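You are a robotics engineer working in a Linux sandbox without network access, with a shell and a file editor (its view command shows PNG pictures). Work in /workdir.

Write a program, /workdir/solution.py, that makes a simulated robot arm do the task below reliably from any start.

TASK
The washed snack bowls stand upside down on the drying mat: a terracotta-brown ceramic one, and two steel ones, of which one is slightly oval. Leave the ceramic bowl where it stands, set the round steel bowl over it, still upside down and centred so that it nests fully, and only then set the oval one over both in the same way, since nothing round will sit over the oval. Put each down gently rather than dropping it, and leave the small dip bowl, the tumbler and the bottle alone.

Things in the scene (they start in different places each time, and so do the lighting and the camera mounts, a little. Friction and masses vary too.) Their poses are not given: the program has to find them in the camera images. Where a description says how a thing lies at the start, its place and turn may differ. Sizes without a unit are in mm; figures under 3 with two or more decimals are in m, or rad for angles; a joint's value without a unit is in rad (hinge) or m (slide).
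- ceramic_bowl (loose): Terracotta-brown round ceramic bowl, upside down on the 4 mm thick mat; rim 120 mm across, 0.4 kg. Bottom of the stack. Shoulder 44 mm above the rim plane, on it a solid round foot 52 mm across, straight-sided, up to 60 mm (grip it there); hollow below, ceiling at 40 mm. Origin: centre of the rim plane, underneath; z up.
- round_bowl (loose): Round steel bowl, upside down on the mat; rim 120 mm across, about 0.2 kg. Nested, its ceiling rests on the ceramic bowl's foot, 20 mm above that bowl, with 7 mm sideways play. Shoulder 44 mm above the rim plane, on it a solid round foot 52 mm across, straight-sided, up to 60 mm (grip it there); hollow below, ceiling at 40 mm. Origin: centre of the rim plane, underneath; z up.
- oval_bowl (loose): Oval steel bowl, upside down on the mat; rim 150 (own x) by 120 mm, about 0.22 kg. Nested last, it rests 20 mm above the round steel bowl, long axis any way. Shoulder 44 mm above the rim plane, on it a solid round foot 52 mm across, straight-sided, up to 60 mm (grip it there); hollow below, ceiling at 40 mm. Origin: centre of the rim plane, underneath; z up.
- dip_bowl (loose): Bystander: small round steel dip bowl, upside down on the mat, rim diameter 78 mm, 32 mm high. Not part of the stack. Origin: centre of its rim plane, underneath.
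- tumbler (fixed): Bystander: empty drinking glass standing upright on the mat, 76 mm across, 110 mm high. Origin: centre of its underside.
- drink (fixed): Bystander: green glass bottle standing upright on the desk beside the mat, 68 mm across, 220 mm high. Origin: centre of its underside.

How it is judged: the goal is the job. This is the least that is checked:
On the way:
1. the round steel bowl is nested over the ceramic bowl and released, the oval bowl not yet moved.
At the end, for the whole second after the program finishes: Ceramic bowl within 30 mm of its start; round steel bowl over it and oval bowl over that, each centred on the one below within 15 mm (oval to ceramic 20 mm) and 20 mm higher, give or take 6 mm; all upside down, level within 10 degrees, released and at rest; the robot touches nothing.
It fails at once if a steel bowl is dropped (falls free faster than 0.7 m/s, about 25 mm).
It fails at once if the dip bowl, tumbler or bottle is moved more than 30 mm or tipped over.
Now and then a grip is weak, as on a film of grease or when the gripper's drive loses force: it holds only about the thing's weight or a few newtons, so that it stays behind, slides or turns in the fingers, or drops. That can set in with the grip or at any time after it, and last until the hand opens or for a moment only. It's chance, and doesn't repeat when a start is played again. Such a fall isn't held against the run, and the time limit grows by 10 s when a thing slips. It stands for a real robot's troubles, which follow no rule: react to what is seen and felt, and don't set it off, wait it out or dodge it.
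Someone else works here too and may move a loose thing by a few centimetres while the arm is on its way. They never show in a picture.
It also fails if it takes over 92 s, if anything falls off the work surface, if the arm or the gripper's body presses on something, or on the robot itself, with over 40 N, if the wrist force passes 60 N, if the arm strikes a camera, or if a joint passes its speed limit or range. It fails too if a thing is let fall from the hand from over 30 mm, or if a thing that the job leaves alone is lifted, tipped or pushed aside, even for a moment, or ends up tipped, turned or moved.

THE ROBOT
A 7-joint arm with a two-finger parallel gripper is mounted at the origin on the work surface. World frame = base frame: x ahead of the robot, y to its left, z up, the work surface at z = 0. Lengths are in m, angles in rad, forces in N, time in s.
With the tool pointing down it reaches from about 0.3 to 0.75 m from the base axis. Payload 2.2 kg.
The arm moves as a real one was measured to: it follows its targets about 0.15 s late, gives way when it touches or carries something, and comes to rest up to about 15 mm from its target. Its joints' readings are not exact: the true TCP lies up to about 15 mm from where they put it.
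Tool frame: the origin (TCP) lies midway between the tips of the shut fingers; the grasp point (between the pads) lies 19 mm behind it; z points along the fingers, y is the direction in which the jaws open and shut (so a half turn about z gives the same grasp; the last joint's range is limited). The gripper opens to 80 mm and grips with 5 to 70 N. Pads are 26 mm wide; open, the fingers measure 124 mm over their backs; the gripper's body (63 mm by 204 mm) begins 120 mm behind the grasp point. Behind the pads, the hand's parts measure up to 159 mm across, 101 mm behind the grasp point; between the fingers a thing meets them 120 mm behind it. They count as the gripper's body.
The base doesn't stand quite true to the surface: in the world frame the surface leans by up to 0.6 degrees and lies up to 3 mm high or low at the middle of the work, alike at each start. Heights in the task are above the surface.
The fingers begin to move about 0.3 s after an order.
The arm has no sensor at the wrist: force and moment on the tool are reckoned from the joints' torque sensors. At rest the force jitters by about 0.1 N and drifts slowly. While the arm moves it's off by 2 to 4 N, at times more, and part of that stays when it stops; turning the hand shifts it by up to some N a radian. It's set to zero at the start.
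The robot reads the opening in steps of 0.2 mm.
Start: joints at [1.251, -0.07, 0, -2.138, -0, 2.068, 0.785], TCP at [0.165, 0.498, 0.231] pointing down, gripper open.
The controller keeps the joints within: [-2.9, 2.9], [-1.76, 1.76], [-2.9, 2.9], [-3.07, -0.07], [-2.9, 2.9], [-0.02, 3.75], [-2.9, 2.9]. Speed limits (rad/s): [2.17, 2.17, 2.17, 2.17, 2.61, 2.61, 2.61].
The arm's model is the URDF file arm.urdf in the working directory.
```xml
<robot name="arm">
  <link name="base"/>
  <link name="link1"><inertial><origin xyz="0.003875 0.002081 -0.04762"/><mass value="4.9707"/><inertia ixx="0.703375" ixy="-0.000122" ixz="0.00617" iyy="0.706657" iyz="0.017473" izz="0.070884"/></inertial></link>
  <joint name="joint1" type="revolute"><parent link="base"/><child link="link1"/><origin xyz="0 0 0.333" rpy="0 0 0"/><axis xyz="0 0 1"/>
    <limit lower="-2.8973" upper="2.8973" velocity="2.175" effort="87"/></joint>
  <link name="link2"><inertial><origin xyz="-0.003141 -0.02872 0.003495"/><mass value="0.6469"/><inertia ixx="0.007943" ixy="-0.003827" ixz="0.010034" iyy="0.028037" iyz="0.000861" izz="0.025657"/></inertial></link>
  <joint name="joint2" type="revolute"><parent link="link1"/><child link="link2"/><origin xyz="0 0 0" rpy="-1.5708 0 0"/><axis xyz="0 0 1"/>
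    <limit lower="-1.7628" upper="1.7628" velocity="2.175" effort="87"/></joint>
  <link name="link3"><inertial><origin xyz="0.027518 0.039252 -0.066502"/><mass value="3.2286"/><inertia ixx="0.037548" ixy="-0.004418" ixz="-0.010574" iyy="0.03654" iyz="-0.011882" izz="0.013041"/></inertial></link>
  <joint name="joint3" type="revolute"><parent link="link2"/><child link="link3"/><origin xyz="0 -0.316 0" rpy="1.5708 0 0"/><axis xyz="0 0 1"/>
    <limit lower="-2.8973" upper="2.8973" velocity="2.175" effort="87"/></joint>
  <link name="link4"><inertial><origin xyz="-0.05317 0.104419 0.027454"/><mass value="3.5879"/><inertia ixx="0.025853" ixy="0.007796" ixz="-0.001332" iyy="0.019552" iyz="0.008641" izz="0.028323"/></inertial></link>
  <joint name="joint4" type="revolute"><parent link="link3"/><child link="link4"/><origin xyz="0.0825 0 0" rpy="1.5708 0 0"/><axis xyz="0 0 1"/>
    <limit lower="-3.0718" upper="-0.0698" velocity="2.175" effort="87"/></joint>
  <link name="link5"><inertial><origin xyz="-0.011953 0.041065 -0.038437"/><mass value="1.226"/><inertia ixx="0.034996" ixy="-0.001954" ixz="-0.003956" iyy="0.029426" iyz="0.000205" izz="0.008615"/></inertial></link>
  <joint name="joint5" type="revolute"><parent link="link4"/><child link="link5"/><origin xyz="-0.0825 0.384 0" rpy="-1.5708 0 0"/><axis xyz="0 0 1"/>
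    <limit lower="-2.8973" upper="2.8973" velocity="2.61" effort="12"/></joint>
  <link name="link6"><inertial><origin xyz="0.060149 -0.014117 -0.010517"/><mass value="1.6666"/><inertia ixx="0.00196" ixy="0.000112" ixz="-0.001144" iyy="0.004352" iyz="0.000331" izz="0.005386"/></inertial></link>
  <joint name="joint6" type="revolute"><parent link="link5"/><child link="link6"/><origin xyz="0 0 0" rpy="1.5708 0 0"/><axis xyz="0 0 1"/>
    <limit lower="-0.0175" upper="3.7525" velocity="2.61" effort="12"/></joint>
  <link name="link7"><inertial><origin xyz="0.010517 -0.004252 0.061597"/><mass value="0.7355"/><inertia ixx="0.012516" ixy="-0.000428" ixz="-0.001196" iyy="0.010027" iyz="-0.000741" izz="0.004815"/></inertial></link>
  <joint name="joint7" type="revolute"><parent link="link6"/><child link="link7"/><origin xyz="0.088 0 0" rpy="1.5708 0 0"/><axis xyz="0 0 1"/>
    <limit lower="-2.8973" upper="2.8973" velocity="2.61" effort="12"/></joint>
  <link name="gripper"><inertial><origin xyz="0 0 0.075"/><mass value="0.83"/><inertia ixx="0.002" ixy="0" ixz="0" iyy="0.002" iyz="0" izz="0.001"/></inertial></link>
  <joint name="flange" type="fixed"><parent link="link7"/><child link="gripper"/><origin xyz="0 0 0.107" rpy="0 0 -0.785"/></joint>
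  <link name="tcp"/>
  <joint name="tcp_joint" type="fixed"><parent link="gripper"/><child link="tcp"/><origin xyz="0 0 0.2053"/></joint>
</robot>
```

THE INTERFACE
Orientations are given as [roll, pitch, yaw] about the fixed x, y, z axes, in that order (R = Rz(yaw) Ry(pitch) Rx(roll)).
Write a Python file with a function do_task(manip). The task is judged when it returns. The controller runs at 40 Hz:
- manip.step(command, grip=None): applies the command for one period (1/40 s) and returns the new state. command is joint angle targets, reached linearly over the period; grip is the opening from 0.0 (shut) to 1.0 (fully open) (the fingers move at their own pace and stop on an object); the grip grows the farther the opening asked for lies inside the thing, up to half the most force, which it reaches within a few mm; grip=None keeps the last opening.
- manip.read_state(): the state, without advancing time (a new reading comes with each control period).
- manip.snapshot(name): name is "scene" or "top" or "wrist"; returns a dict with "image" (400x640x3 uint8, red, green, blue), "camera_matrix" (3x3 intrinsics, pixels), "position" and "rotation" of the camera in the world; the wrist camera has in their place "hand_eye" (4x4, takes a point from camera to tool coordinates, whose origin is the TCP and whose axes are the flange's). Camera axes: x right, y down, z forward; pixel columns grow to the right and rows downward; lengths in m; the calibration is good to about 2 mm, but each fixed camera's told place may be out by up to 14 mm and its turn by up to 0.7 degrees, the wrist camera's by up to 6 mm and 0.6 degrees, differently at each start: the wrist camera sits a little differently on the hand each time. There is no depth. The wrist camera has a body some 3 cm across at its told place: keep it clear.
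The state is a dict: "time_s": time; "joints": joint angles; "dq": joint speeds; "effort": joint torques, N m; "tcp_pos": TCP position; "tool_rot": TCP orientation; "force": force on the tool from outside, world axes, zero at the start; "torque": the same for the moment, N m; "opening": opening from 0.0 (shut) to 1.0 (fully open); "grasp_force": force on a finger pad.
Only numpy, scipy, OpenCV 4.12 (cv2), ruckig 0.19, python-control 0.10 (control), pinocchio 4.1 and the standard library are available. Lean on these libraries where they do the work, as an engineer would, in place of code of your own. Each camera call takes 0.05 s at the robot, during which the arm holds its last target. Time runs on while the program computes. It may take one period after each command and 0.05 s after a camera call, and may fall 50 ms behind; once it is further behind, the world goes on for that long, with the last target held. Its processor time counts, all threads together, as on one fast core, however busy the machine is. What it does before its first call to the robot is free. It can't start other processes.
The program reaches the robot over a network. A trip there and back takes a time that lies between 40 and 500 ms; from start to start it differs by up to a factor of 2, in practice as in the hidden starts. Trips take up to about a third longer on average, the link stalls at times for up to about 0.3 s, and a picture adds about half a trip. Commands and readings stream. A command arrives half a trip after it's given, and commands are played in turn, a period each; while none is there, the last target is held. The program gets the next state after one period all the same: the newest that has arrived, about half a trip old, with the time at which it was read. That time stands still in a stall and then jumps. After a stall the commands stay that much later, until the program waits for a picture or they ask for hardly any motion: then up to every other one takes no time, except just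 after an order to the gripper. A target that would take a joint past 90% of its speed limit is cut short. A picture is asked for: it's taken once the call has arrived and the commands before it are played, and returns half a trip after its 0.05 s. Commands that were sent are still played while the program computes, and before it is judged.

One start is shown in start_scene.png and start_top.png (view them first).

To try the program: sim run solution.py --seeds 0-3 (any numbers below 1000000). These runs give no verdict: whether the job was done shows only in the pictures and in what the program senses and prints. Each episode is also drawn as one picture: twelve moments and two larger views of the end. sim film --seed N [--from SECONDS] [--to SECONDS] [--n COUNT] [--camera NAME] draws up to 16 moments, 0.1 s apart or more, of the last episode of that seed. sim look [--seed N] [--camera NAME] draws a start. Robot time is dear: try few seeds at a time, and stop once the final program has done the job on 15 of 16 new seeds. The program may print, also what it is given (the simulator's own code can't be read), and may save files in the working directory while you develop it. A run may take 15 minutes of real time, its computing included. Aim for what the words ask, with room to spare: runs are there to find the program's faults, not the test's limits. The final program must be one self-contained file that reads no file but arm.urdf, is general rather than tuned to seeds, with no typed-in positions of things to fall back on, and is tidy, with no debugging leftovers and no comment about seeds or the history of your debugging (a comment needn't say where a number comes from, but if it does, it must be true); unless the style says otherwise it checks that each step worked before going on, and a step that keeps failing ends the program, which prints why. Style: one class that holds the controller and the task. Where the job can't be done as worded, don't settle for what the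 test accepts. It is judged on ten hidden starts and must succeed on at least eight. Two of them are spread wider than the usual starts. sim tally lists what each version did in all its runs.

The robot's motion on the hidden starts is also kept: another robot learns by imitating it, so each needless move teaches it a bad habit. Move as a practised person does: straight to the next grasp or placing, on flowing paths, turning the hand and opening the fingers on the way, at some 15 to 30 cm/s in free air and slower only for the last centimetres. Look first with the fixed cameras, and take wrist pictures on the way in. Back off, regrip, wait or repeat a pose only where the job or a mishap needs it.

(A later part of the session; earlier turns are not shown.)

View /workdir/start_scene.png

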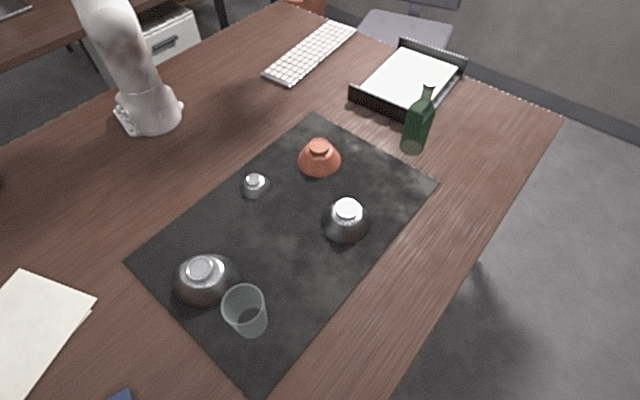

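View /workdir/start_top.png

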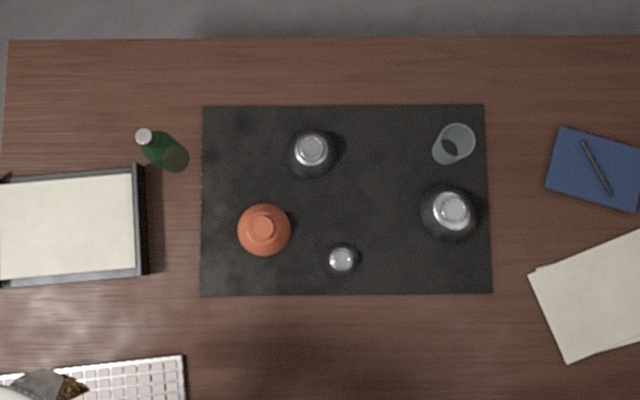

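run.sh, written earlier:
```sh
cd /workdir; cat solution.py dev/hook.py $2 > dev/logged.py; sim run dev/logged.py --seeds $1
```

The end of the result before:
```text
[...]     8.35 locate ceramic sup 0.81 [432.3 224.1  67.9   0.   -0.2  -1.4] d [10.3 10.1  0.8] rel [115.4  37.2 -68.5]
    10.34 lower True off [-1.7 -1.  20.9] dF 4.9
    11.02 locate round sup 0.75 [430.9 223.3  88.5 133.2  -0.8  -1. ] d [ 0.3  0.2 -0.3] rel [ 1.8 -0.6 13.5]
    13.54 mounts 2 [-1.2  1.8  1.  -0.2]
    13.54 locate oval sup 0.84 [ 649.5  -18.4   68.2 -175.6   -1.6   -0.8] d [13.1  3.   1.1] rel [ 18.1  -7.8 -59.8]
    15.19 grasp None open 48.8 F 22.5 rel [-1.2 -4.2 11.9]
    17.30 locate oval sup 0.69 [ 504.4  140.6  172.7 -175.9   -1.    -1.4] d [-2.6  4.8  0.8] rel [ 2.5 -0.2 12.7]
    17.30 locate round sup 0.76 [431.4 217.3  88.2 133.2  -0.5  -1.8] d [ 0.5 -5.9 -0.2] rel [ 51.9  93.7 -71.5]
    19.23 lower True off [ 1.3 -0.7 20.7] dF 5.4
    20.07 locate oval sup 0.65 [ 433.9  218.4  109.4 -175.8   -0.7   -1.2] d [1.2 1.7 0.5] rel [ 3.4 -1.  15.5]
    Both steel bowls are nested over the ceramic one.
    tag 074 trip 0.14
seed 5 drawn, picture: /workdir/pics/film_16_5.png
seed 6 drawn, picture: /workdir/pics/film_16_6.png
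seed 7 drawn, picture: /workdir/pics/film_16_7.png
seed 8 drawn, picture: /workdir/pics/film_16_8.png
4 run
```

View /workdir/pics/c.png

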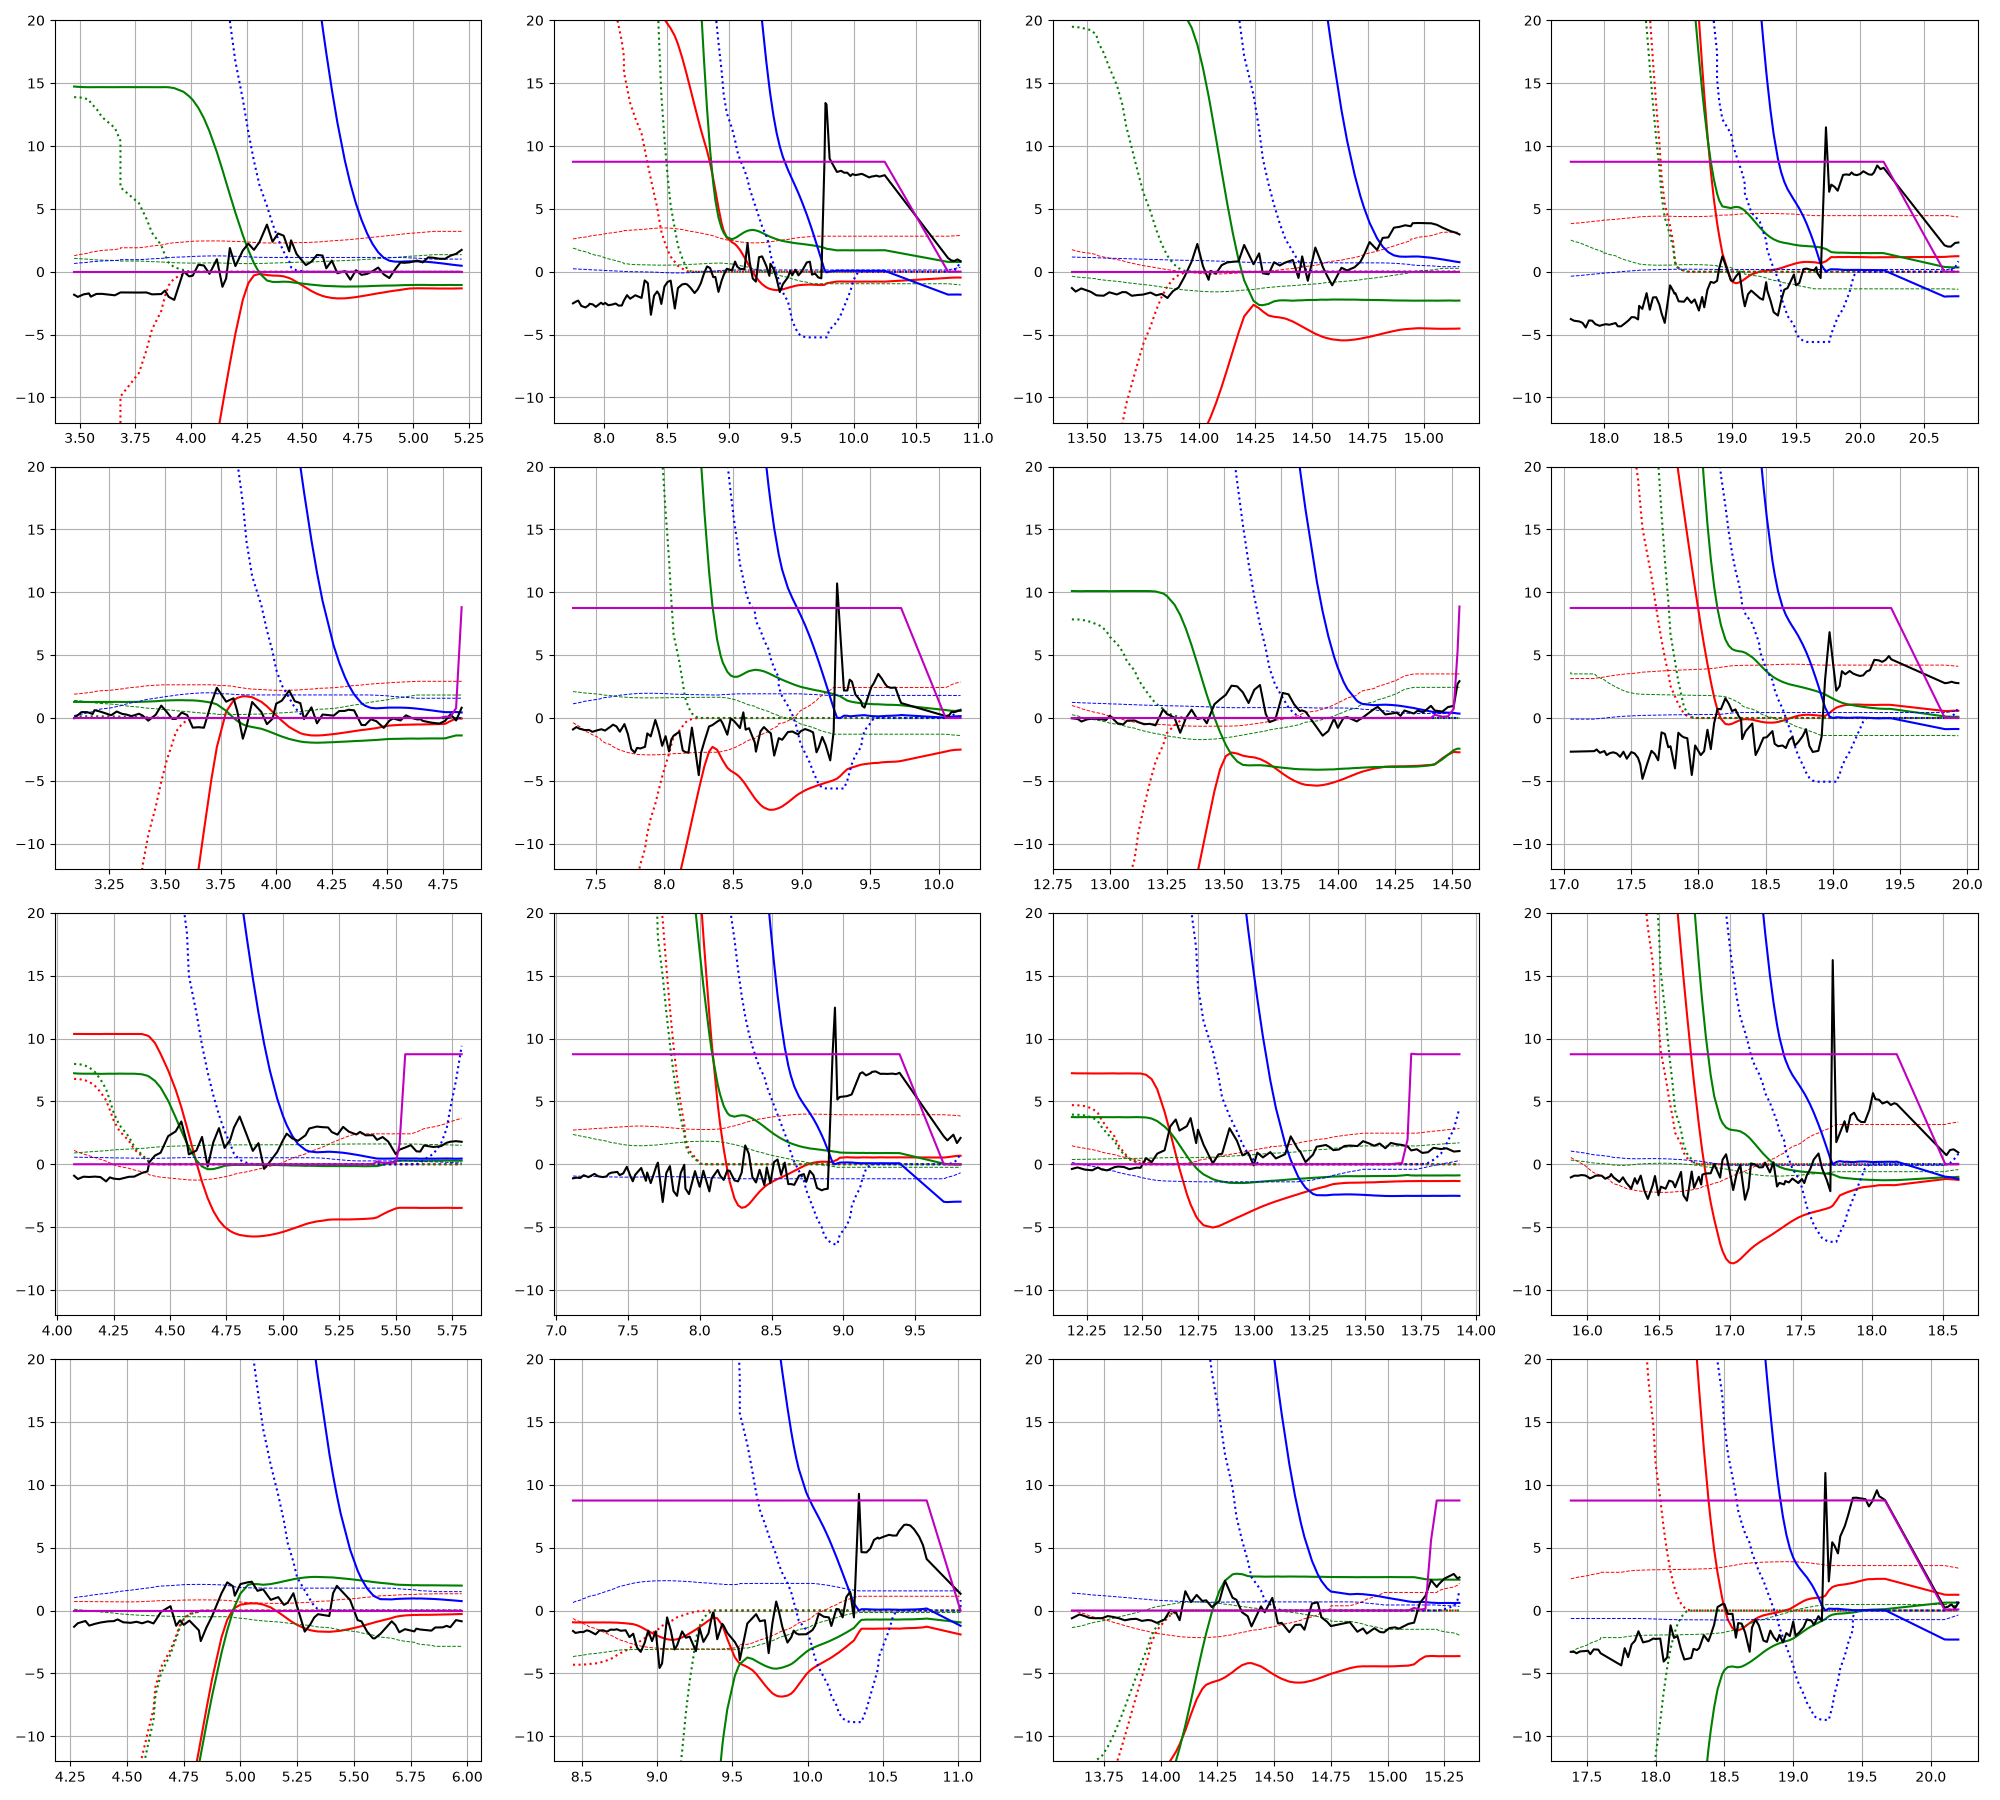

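```bash
cd /workdir; export OPENBLAS_NUM_THREADS=1; for a in "13 r904" "9 r229" "9 r569" "9 r074"; do python3 dev/id5.py $a & done; wait
cat > dev/e.py <<'E'
import sys;sys.path.insert(0,'dev')
from off import *
import matplotlib.pyplot as plt
f,A=plt.subplots(6,2,figsize=(20,16))
for a,tag,d in zip(A.T,('229','904'),(8,12)):
    log,pics,loc=pickle.load(open(f'data/r{tag}.pkl','rb'));b=BowlStacker(Fake(pics[0]));g=lambda k:np.array([l[3][k] for l in log]);Q=np.array([l[0] for l in log]);q=g('joints');v=g('dq');R=[]
    from scipy.ndimage import gaussian_filter1d as G
    ac=G(v,1.5,axis=0,order=1)*40
    for i in range(d,len(Q)):
        J=pin.computeFrameJacobian(b.model,b.data,q[i],b.tcp,pin.LOCAL_WORLD_ALIGNED)
        R.append((J.T@TOOL_STIFFNESS@J+JOINT_STIFFNESS)@(Q[i-d]-q[i])-(J.T@TOOL_DAMPING@J+JOINT_DAMPING)@v[i]-J[2]*(1.6+2.1*(log[i][3]['grasp_force']>5))-pin.crba(b.model,b.data,q[i])@ac[i])
    R=G(np.array(R),1.5,axis=0)
    for x,k in zip(a,range(6)):x.plot(R[:,k]);x.plot(np.clip(v[d:,k]*10,-2,2));x.set_ylim(-3,3);x.grid();[x.axvline(p['i']-d,c='k',lw=.5) for p in pics]
plt.tight_layout();plt.savefig('pics/c.png')
E
python3 dev/e.py
```

View /workdir/pics/c.png

```text
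[736.73  14.77  40.59   1.56   0.2    2.29   0.06  13.75   1.12   1.48   0.47   0.64   0.8    0.9    0.37   1.66  36.53  27.21  35.91  17.85  35.    24.74   7.36   3.14   6.1    5.04   4.63   3.     2.19   1.04] 0.2849364889829832
[680.79  28.99  32.     2.5    0.19   1.89   0.04   9.1    0.42   1.26   0.7    0.46   1.33   1.06   0.32   1.24   0.    11.64 109.51  25.3  111.92  22.58   7.43   6.38   5.21   4.38   6.42   3.     2.12   4.85] 0.8026304825985896
[694.78  20.39  56.91  12.91   0.22   2.37   0.    10.99   0.41   0.97   0.64   0.05   4.89   1.3    1.89   1.82   0.01   0.    99.32  11.21  35.19  32.24  76.69   4.97   2.31   4.86   7.07   3.01   1.93   6.74] 1.7581094916808715
[690.27  22.69  40.53   3.95   0.24   1.75   0.     9.08   0.22   0.79   0.79   0.63   1.06   0.52   0.43   1.15   0.     0.    90.66  24.35  44.76   5.05   9.21   3.9    4.98   5.49   5.34   5.81   0.01   1.42] 1.5864254141286627
```

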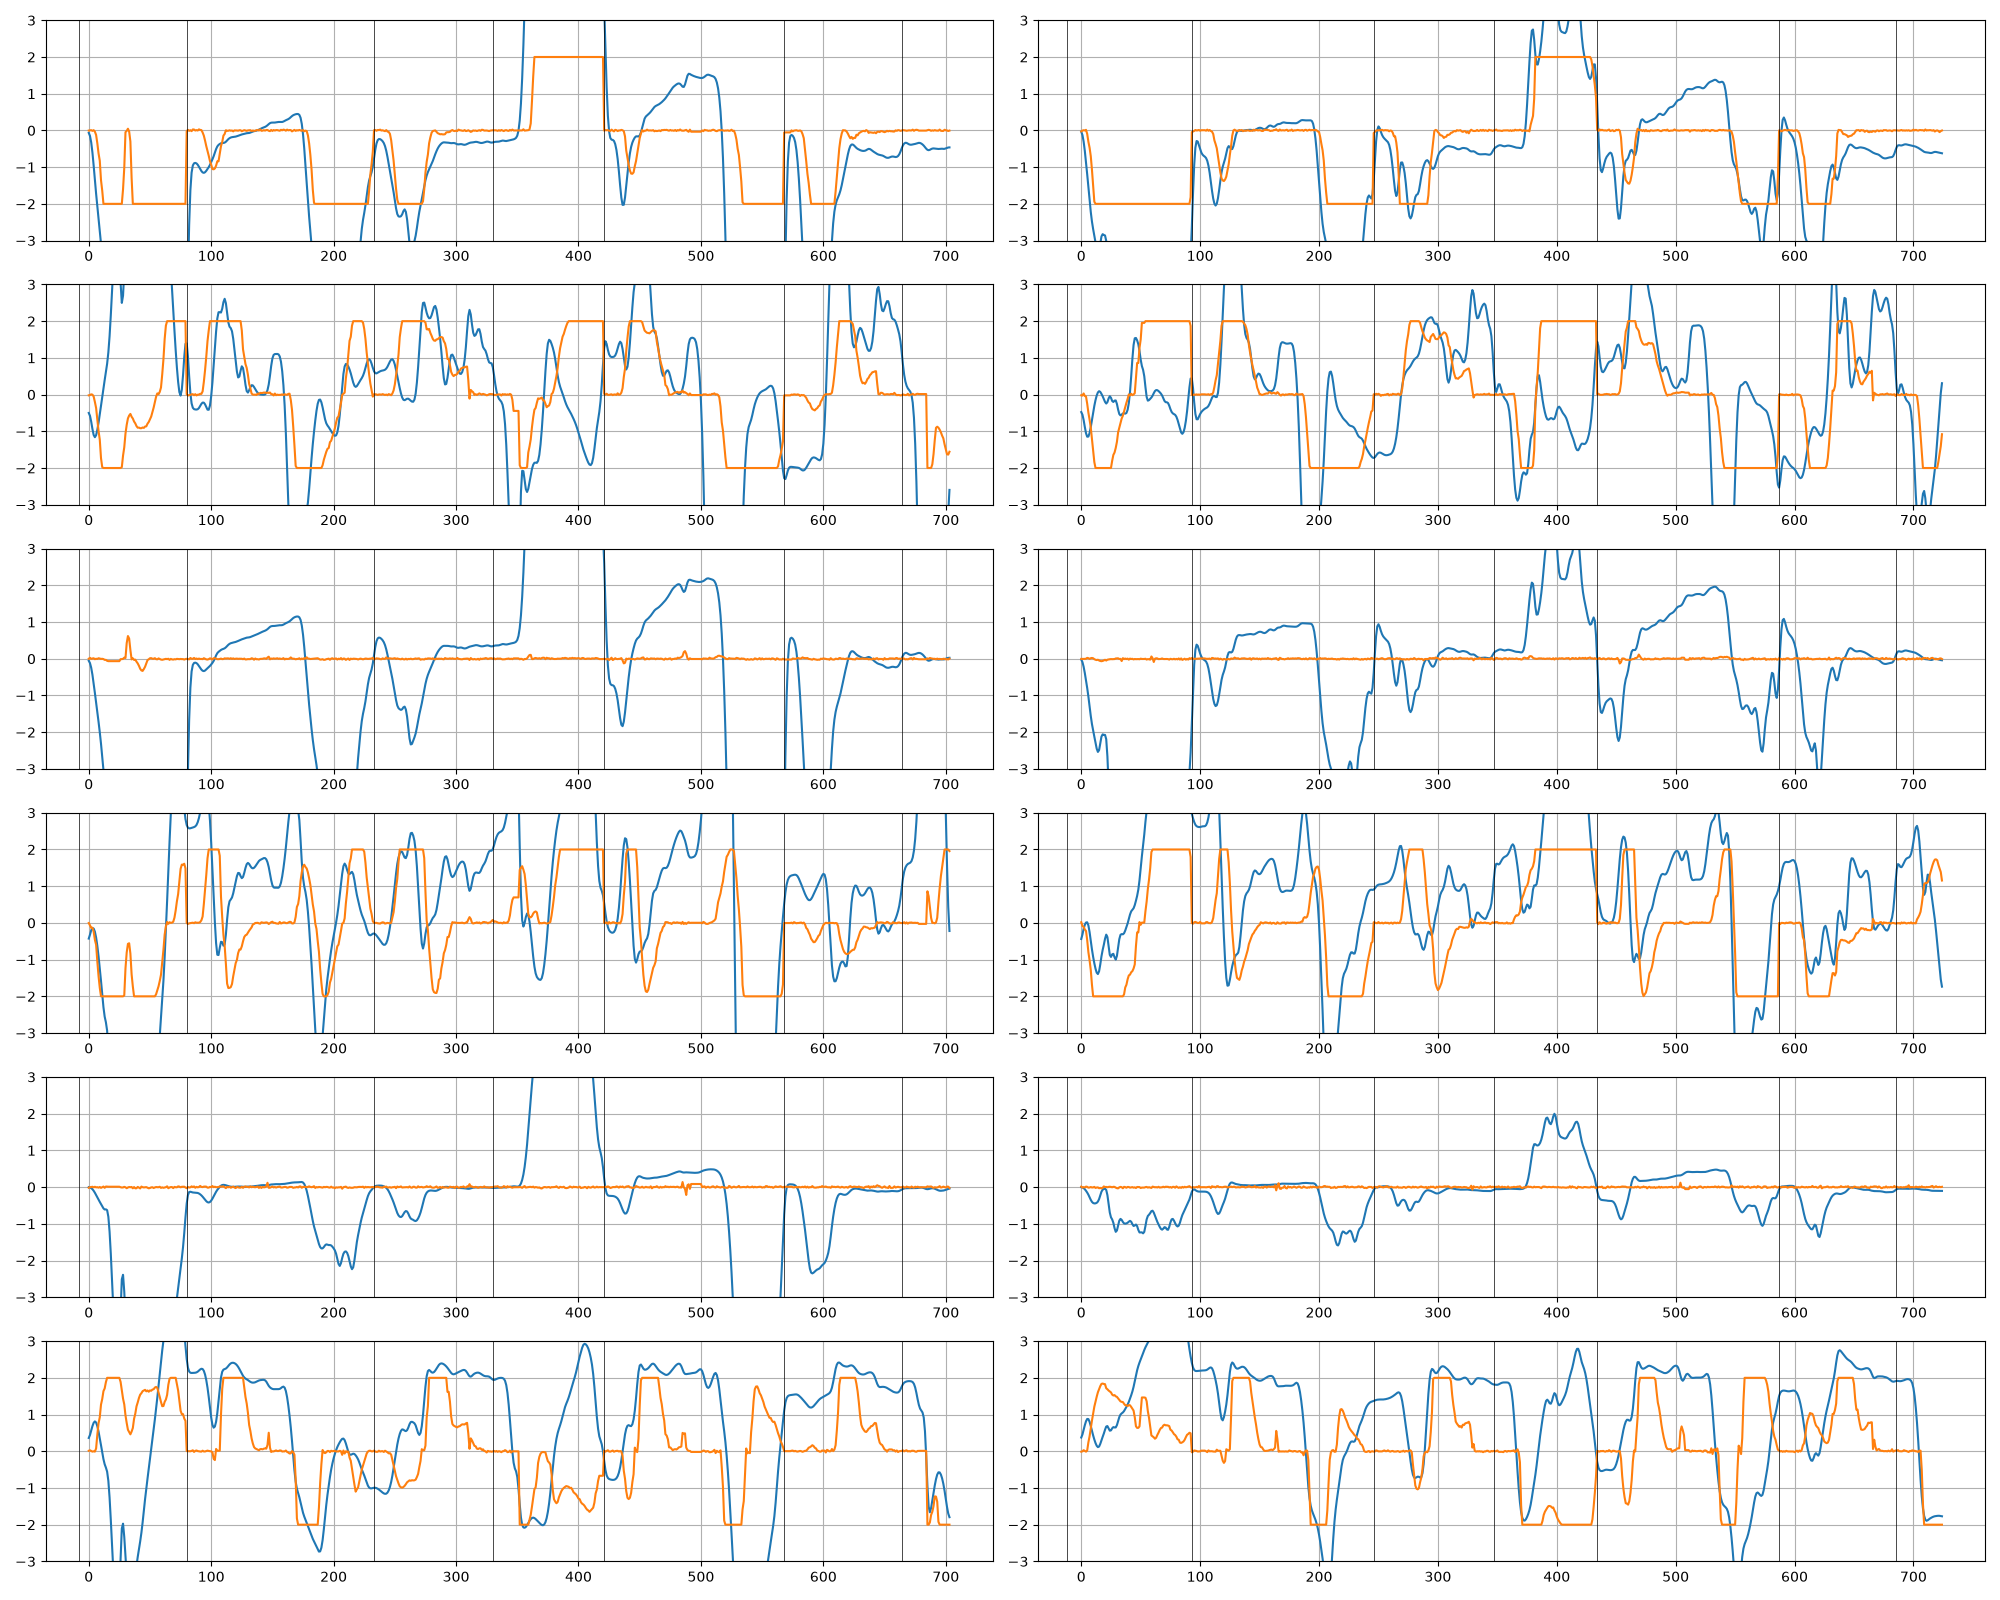

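```bash
cd /workdir; PYTHONPATH=dev python3 - <<'E'
from p import patch
patch([
(("TOOL_STIFFNESS =","MOVING_JOINTS ="),'''TOOL_STIFFNESS = np.diag([740., 740, 740, 16, 16, 16])
TOOL_DAMPING = np.diag([38., 38, 38, 1.8, 1.8, 1.8])
JOINT_STIFFNESS = np.diag([36., 26, 45, 20, 35, 24, 9])
JOINT_DAMPING = np.diag([3.3, 5.7, 5, 4.8, 3, 2, 1])
FRICTION = np.array([0.9, 1.42, 0, 0.6, 0.7, 0.84, 0.36])
HAND_LOAD, BOWL_LOAD = 1.6, 2.1
'''),
('''        self.manip = manip
''','''        self.flange = self.model.getFrameId("gripper")
        self.manip = manip
'''),
("joints, jacobian = self.solve(pose)","joints = self.solve(pose)\n        jacobian = self.jacobian(joints, self.flange)"),
("Joint angles for a hand pose, and the Jacobian there.","Joint angles for a hand pose, near the present ones."),
(("            jacobian = pin.computeFrame","            pin.framesForward"),""),
("used = jacobian[:, MOV","used = self.jacobian(joints, self.tcp)[:, MOV"),
('''self.model.lowerPositionLimit + 0.1,
                       self.model.upperPositionLimit - 0.1), jacobian
''','''self.model.lowerPositionLimit + 0.1, self.model.upperPositionLimit - 0.1)

    def jacobian(self, joints, link):
        return pin.computeFrameJacobian(self.model, self.data, joints, link, pin.LOCAL_WORLD_ALIGNED)
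'''),
("        excess = max(0, self","        self.sliding = np.zeros(7)\n        excess = max(0, self"),
])
s=open('solution.py').read().replace('TOOL_STIFF','FLANGE_STIFF').replace('TOOL_DAMP','FLANGE_DAMP');open('solution.py','w').write(s)
E
sed -i "s/%03d'%(abs(int(np.sum(m.pics\[0\]\['top'\]\['position'\])\*1e6))%1000)/%05d'%(abs(int(np.sum(m.pics[0]['top']['position'])*1e8))%100000)/" dev/hook.py
sh dev/run.sh 9-12 | tee data/last.txt; python3 dev/zoom.py $(grep -o 'tag [0-9]*' data/last.txt | cut -c5-)
```

View /workdir/pics/c.png

```text
seed 9: ran (23.15 s, 0.28 s of it while the program computed)
  peaks (forces smoothed over 0.04 s; joint_speed as a share of its limit): {'wrist_N': 6.72, 'joint_speed': 0.29}; upsets: ['round_bowl was moved 22 mm at 2.8 s']
  printed:
    3.63 mounts 1 [ 1.9 -2.2  6.  -0. ]
    3.63 locate round sup 0.82 [620.8  40.9  65.2 173.9  -1.5  -1.2] d [-20.5 -25.7   1.2] rel [ 10.9 -32.3 -58.9]
    5.52 grasp None open 48.6 F 35.6 rel [-0.9 -0.8 11.6]
    7.56 locate round sup 0.87 [ 542.8 -136.9  147.1  173.9   -0.9   -0.4] d [-2.4  2.4 -0.4] rel [-4.4 -0.6 11.2]
    7.56 locate ceramic sup 0.74 [ 503.7 -261.9   67.     0.    -2.1   -0.2] d [ -2.3 -19.9   1.8] rel [  48.1 -120.6  -68.9]
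    9.68 lower True off [ 0.2  0.2 17.2] dF 7.6
    10.46 locate round sup 0.89 [ 503.7 -261.4   83.6  173.9   -1.6   -0.4] d [-0.2  0.4 -0.6] rel [-5.  -0.5 10.4]
    13.58 mounts 2 [ 1.2 -2.6  1.9 -0.4]
    13.58 locate oval sup 0.79 [540.9 209.5  67.4 123.2  -0.5  -1.3] d [ -1.9 -11.5   2.2] rel [ 17.   -9.6 -57.7]
    15.11 grasp None open 48.8 F 23.9 rel [-0.6  0.2 12.1]
    17.81 locate oval sup 0.79 [ 509.6 -148.8  165.3  122.    -0.9   -1.8] d [-2.7  1.6 -1.2] rel [-3.7 -0.3 10.9]
    17.81 locate round sup 0.89 [ 509.3 -264.4   88.3  173.9   -2.2   -0.6] d [ 5.6 -3.   4.7] rel [ 71.9 -87.8 -66. ]
    19.82 lower True off [-0.2  0.2 17. ] dF 2.5
    20.59 locate oval sup 0.79 [ 509.7 -263.7  105.   123.1   -2.3   -0.7] d [ 0.6  0.4 -0.4] rel [-4.   0.3 10.3]
    Both steel bowls are nested over the ceramic one.
    tag 65136 trip 0.17
seed 10: ran (23.22 s, 0.29 s of it while the program computed)
  peaks (forces smoothed over 0.04 s; joint_speed as a share of its limit): {'wrist_N': 7.43, 'joint_speed': 0.39}
  printed:
    4.28 mounts 1 [-2.3  3.7 -2.1  0.1]
    4.28 locate round sup 0.73 [ 600.1 -122.6   67.9   54.6   -1.7   -0.5] d [ 11.7 -16.9   3.9] rel [ -9.3   1.2 -55.9]
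    6.08 grasp None open 48.8 F 23.5 rel [-0.  -0.6 13.1]
    7.87 locate round sup 0.66 [ 531.  -134.2  151.3   54.5   -2.     0.1] d [-1.8  1.3 -0.8] rel [ 2.1  0.  12.3]
    7.87 locate ceramic sup 0.79 [ 437.4 -180.1   68.7    0.    -2.    -0.6] d [ 12.4 -22.1   0.8] rel [ 23.2 102.2 -70.2]
    9.92 lower True off [ 0.2 -0.2 17.6] dF 6.9
    10.83 locate round sup 0.73 [ 438.1 -180.2   87.3   54.5   -2.5   -0.7] d [0.5 0.1 0.9] rel [ 2.3 -0.1 13. ]
    13.56 mounts 2 [-2.9  3.6 -3.1  0.4]
    13.56 locate oval sup 0.90 [ 452.9  141.5   65.1 -137.8   -1.4   -1.7] d [12.2 -6.7 -2.8] rel [  0.3  10.8 -62.3]
    15.29 grasp None open 48.6 F 36.1 rel [ 1.2 -0.1 12. ]
    17.70 locate oval sup 0.71 [ 512.9 -100.7  172.7  174.8   -1.8   -0.1] d [-1.9  1.4  2.4] rel [ 3.5 -0.4 14.3]
    17.70 locate round sup 0.86 [ 441.6 -185.1   88.3   54.5   -2.2   -0.7] d [ 3.6 -4.8  1. ] rel [ 23.6 108.2 -70.1]
    19.78 lower True off [-0.4 -0.4 18.5] dF 5.7
    20.67 locate oval sup 0.70 [ 442.2 -187.4  106.7  170.    -0.9   -0.4] d [ 1.  -1.9 -0. ] rel [ 3.4  1.1 14. ]
    Both steel bowls are nested over the ceramic one.
    tag 34958 trip 0.26
seed 11: ran (22.62 s, 0.32 s of it while the program computed)
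  peaks (forces smoothed over 0.04 s; joint_speed as a share of its limit): {'wrist_N': 9.81, 'joint_speed': 0.37}
  printed:
    4.47 mounts 1 [-4.2 -2.2 -2.5 -0.3]
    4.47 locate round sup 0.79 [ 510.7 -260.4   69.4   98.6   -1.8   -1. ] d [ 21.4 -11.7   5.4] rel [  1.8 -22.7 -54.7]
    6.22 grasp None open 48.3 F 35.0 rel [-0.5  0.4 12.5]
    8.89 locate round sup 0.74 [575.4  98.7 153.1  98.5  -1.5  -1.5] d [-0.   3.1 -0.3] rel [ 2.6  0.8 12.2]
    8.89 locate ceramic sup 0.80 [543.4 179.8  67.3   0.   -0.9  -1.6] d [28.4 -7.2 -2.1] rel [ 78.9  43.  -73.5]
    10.71 lower True off [ 0.3  0.3 22.9] dF 7.5
    11.51 locate round sup 0.76 [544.5 180.   90.7  98.5  -0.9  -1.6] d [ 0.9 -0.1  0.5] rel [ 2.6 -0.1 12.9]
    13.74 mounts 2 [-4.3 -2.3 -2.5 -0.4]
    13.74 locate oval sup 0.85 [677.4 -46.5  69.4 146.4  -1.7  -1.7] d [28.3 -9.1 -0. ] rel [  5.  -29.1 -60. ]
    15.61 grasp None open 48.4 F 35.4 rel [-0.2 -0.8 12.4]
    17.61 locate oval sup 0.70 [599.2  87.3 173.8 145.6  -1.2  -2. ] d [-1.6  2.7 -0.1] rel [ 2.2  1.1 12.3]
    17.61 locate round sup 0.75 [542.4 173.1  82.7  98.5   0.8  -4.3] d [-2.1 -6.9 -8. ] rel [ 80.1  68.5 -78.6]
    19.31 lower True off [ 1.   0.3 26.9] dF 7.8
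    20.12 locate oval sup 0.67 [544.1 173.  109.1 145.9  -0.6  -2.1] d [ 0.6 -0.3 -0.5] rel [ 1.8  0.7 11.9]
    Both steel bowls are nested over the ceramic one.
    tag 95196 trip 0.17
seed 12: ran (24.09 s, 0.33 s of it while the program computed)
  peaks (forces smoothed over 0.04 s; joint_speed as a share of its limit): {'wrist_N': 6.27, 'joint_speed': 0.39}
  printed:
    3.74 mounts 1 [2.4 0.3 4.1 0.1]
    3.74 locate round sup 0.88 [ 582.1   43.2   68.9 -176.6   -0.4   -0.5] d [12.4 -9.7  4.9] rel [ 19.2 -11.3 -55.2]
    5.54 grasp None open 48.8 F 22.1 rel [-0.2  0.  12.5]
    7.58 locate round sup 0.69 [ 608.  -117.6  152.3  149.7    0.3    0.1] d [-1.  -1.1 -0.2] rel [-0.8 -1.4 12.3]
    7.58 locate ceramic sup 0.70 [ 616.9 -241.5   69.8    0.    -1.4   -0.3] d [ 11.9 -14.5   0.9] rel [  46.9 -115.9  -70.3]
    9.77 lower True off [-0.2  0.1 18.7] dF 5.2
    10.63 locate round sup 0.81 [ 616.9 -241.1   89.2  149.7    0.     0.3] d [0.2 0.3 0.7] rel [-0.7 -1.  13. ]
    13.82 mounts 2 [2.5 0.4 3.9 0.2]
    13.82 locate oval sup 0.85 [513.6 242.3  69.9  36.5   0.4  -0.8] d [12.7 -2.3  1. ] rel [ 23.7   1.6 -58.6]
    15.69 grasp None open 48.8 F 20.9 rel [-0.4  0.4 12.2]
    18.56 locate oval sup 0.75 [ 619.6 -131.1  172.1   37.2    0.8   -1.1] d [-2.4 -0.9 -1.3] rel [-2.4 -1.2 10.9]
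    18.56 locate round sup 0.86 [ 620.7 -241.7   90.1  149.7   -1.2   -0.3] d [ 3.8 -0.6  0.9] rel [  33.5 -105.6  -71.3]
    20.65 lower True off [ 0.2 -0.1 18.2] dF 5.9
    21.54 locate oval sup 0.74 [ 621.  -241.6  108.9   35.8   -0.1   -0.2] d [0.1 0.2 0.6] rel [-2.3 -1.  11.6]
    Both steel bowls are nested over the ceramic one.
    tag 48301 trip 0.23
seed 9 drawn, picture: /workdir/pics/film_20_9.png
seed 10 drawn, picture: /workdir/pics/film_20_10.png
seed 11 drawn, picture: /workdir/pics/film_20_11.png
seed 12 drawn, picture: /workdir/pics/film_20_12.png
4 run
```

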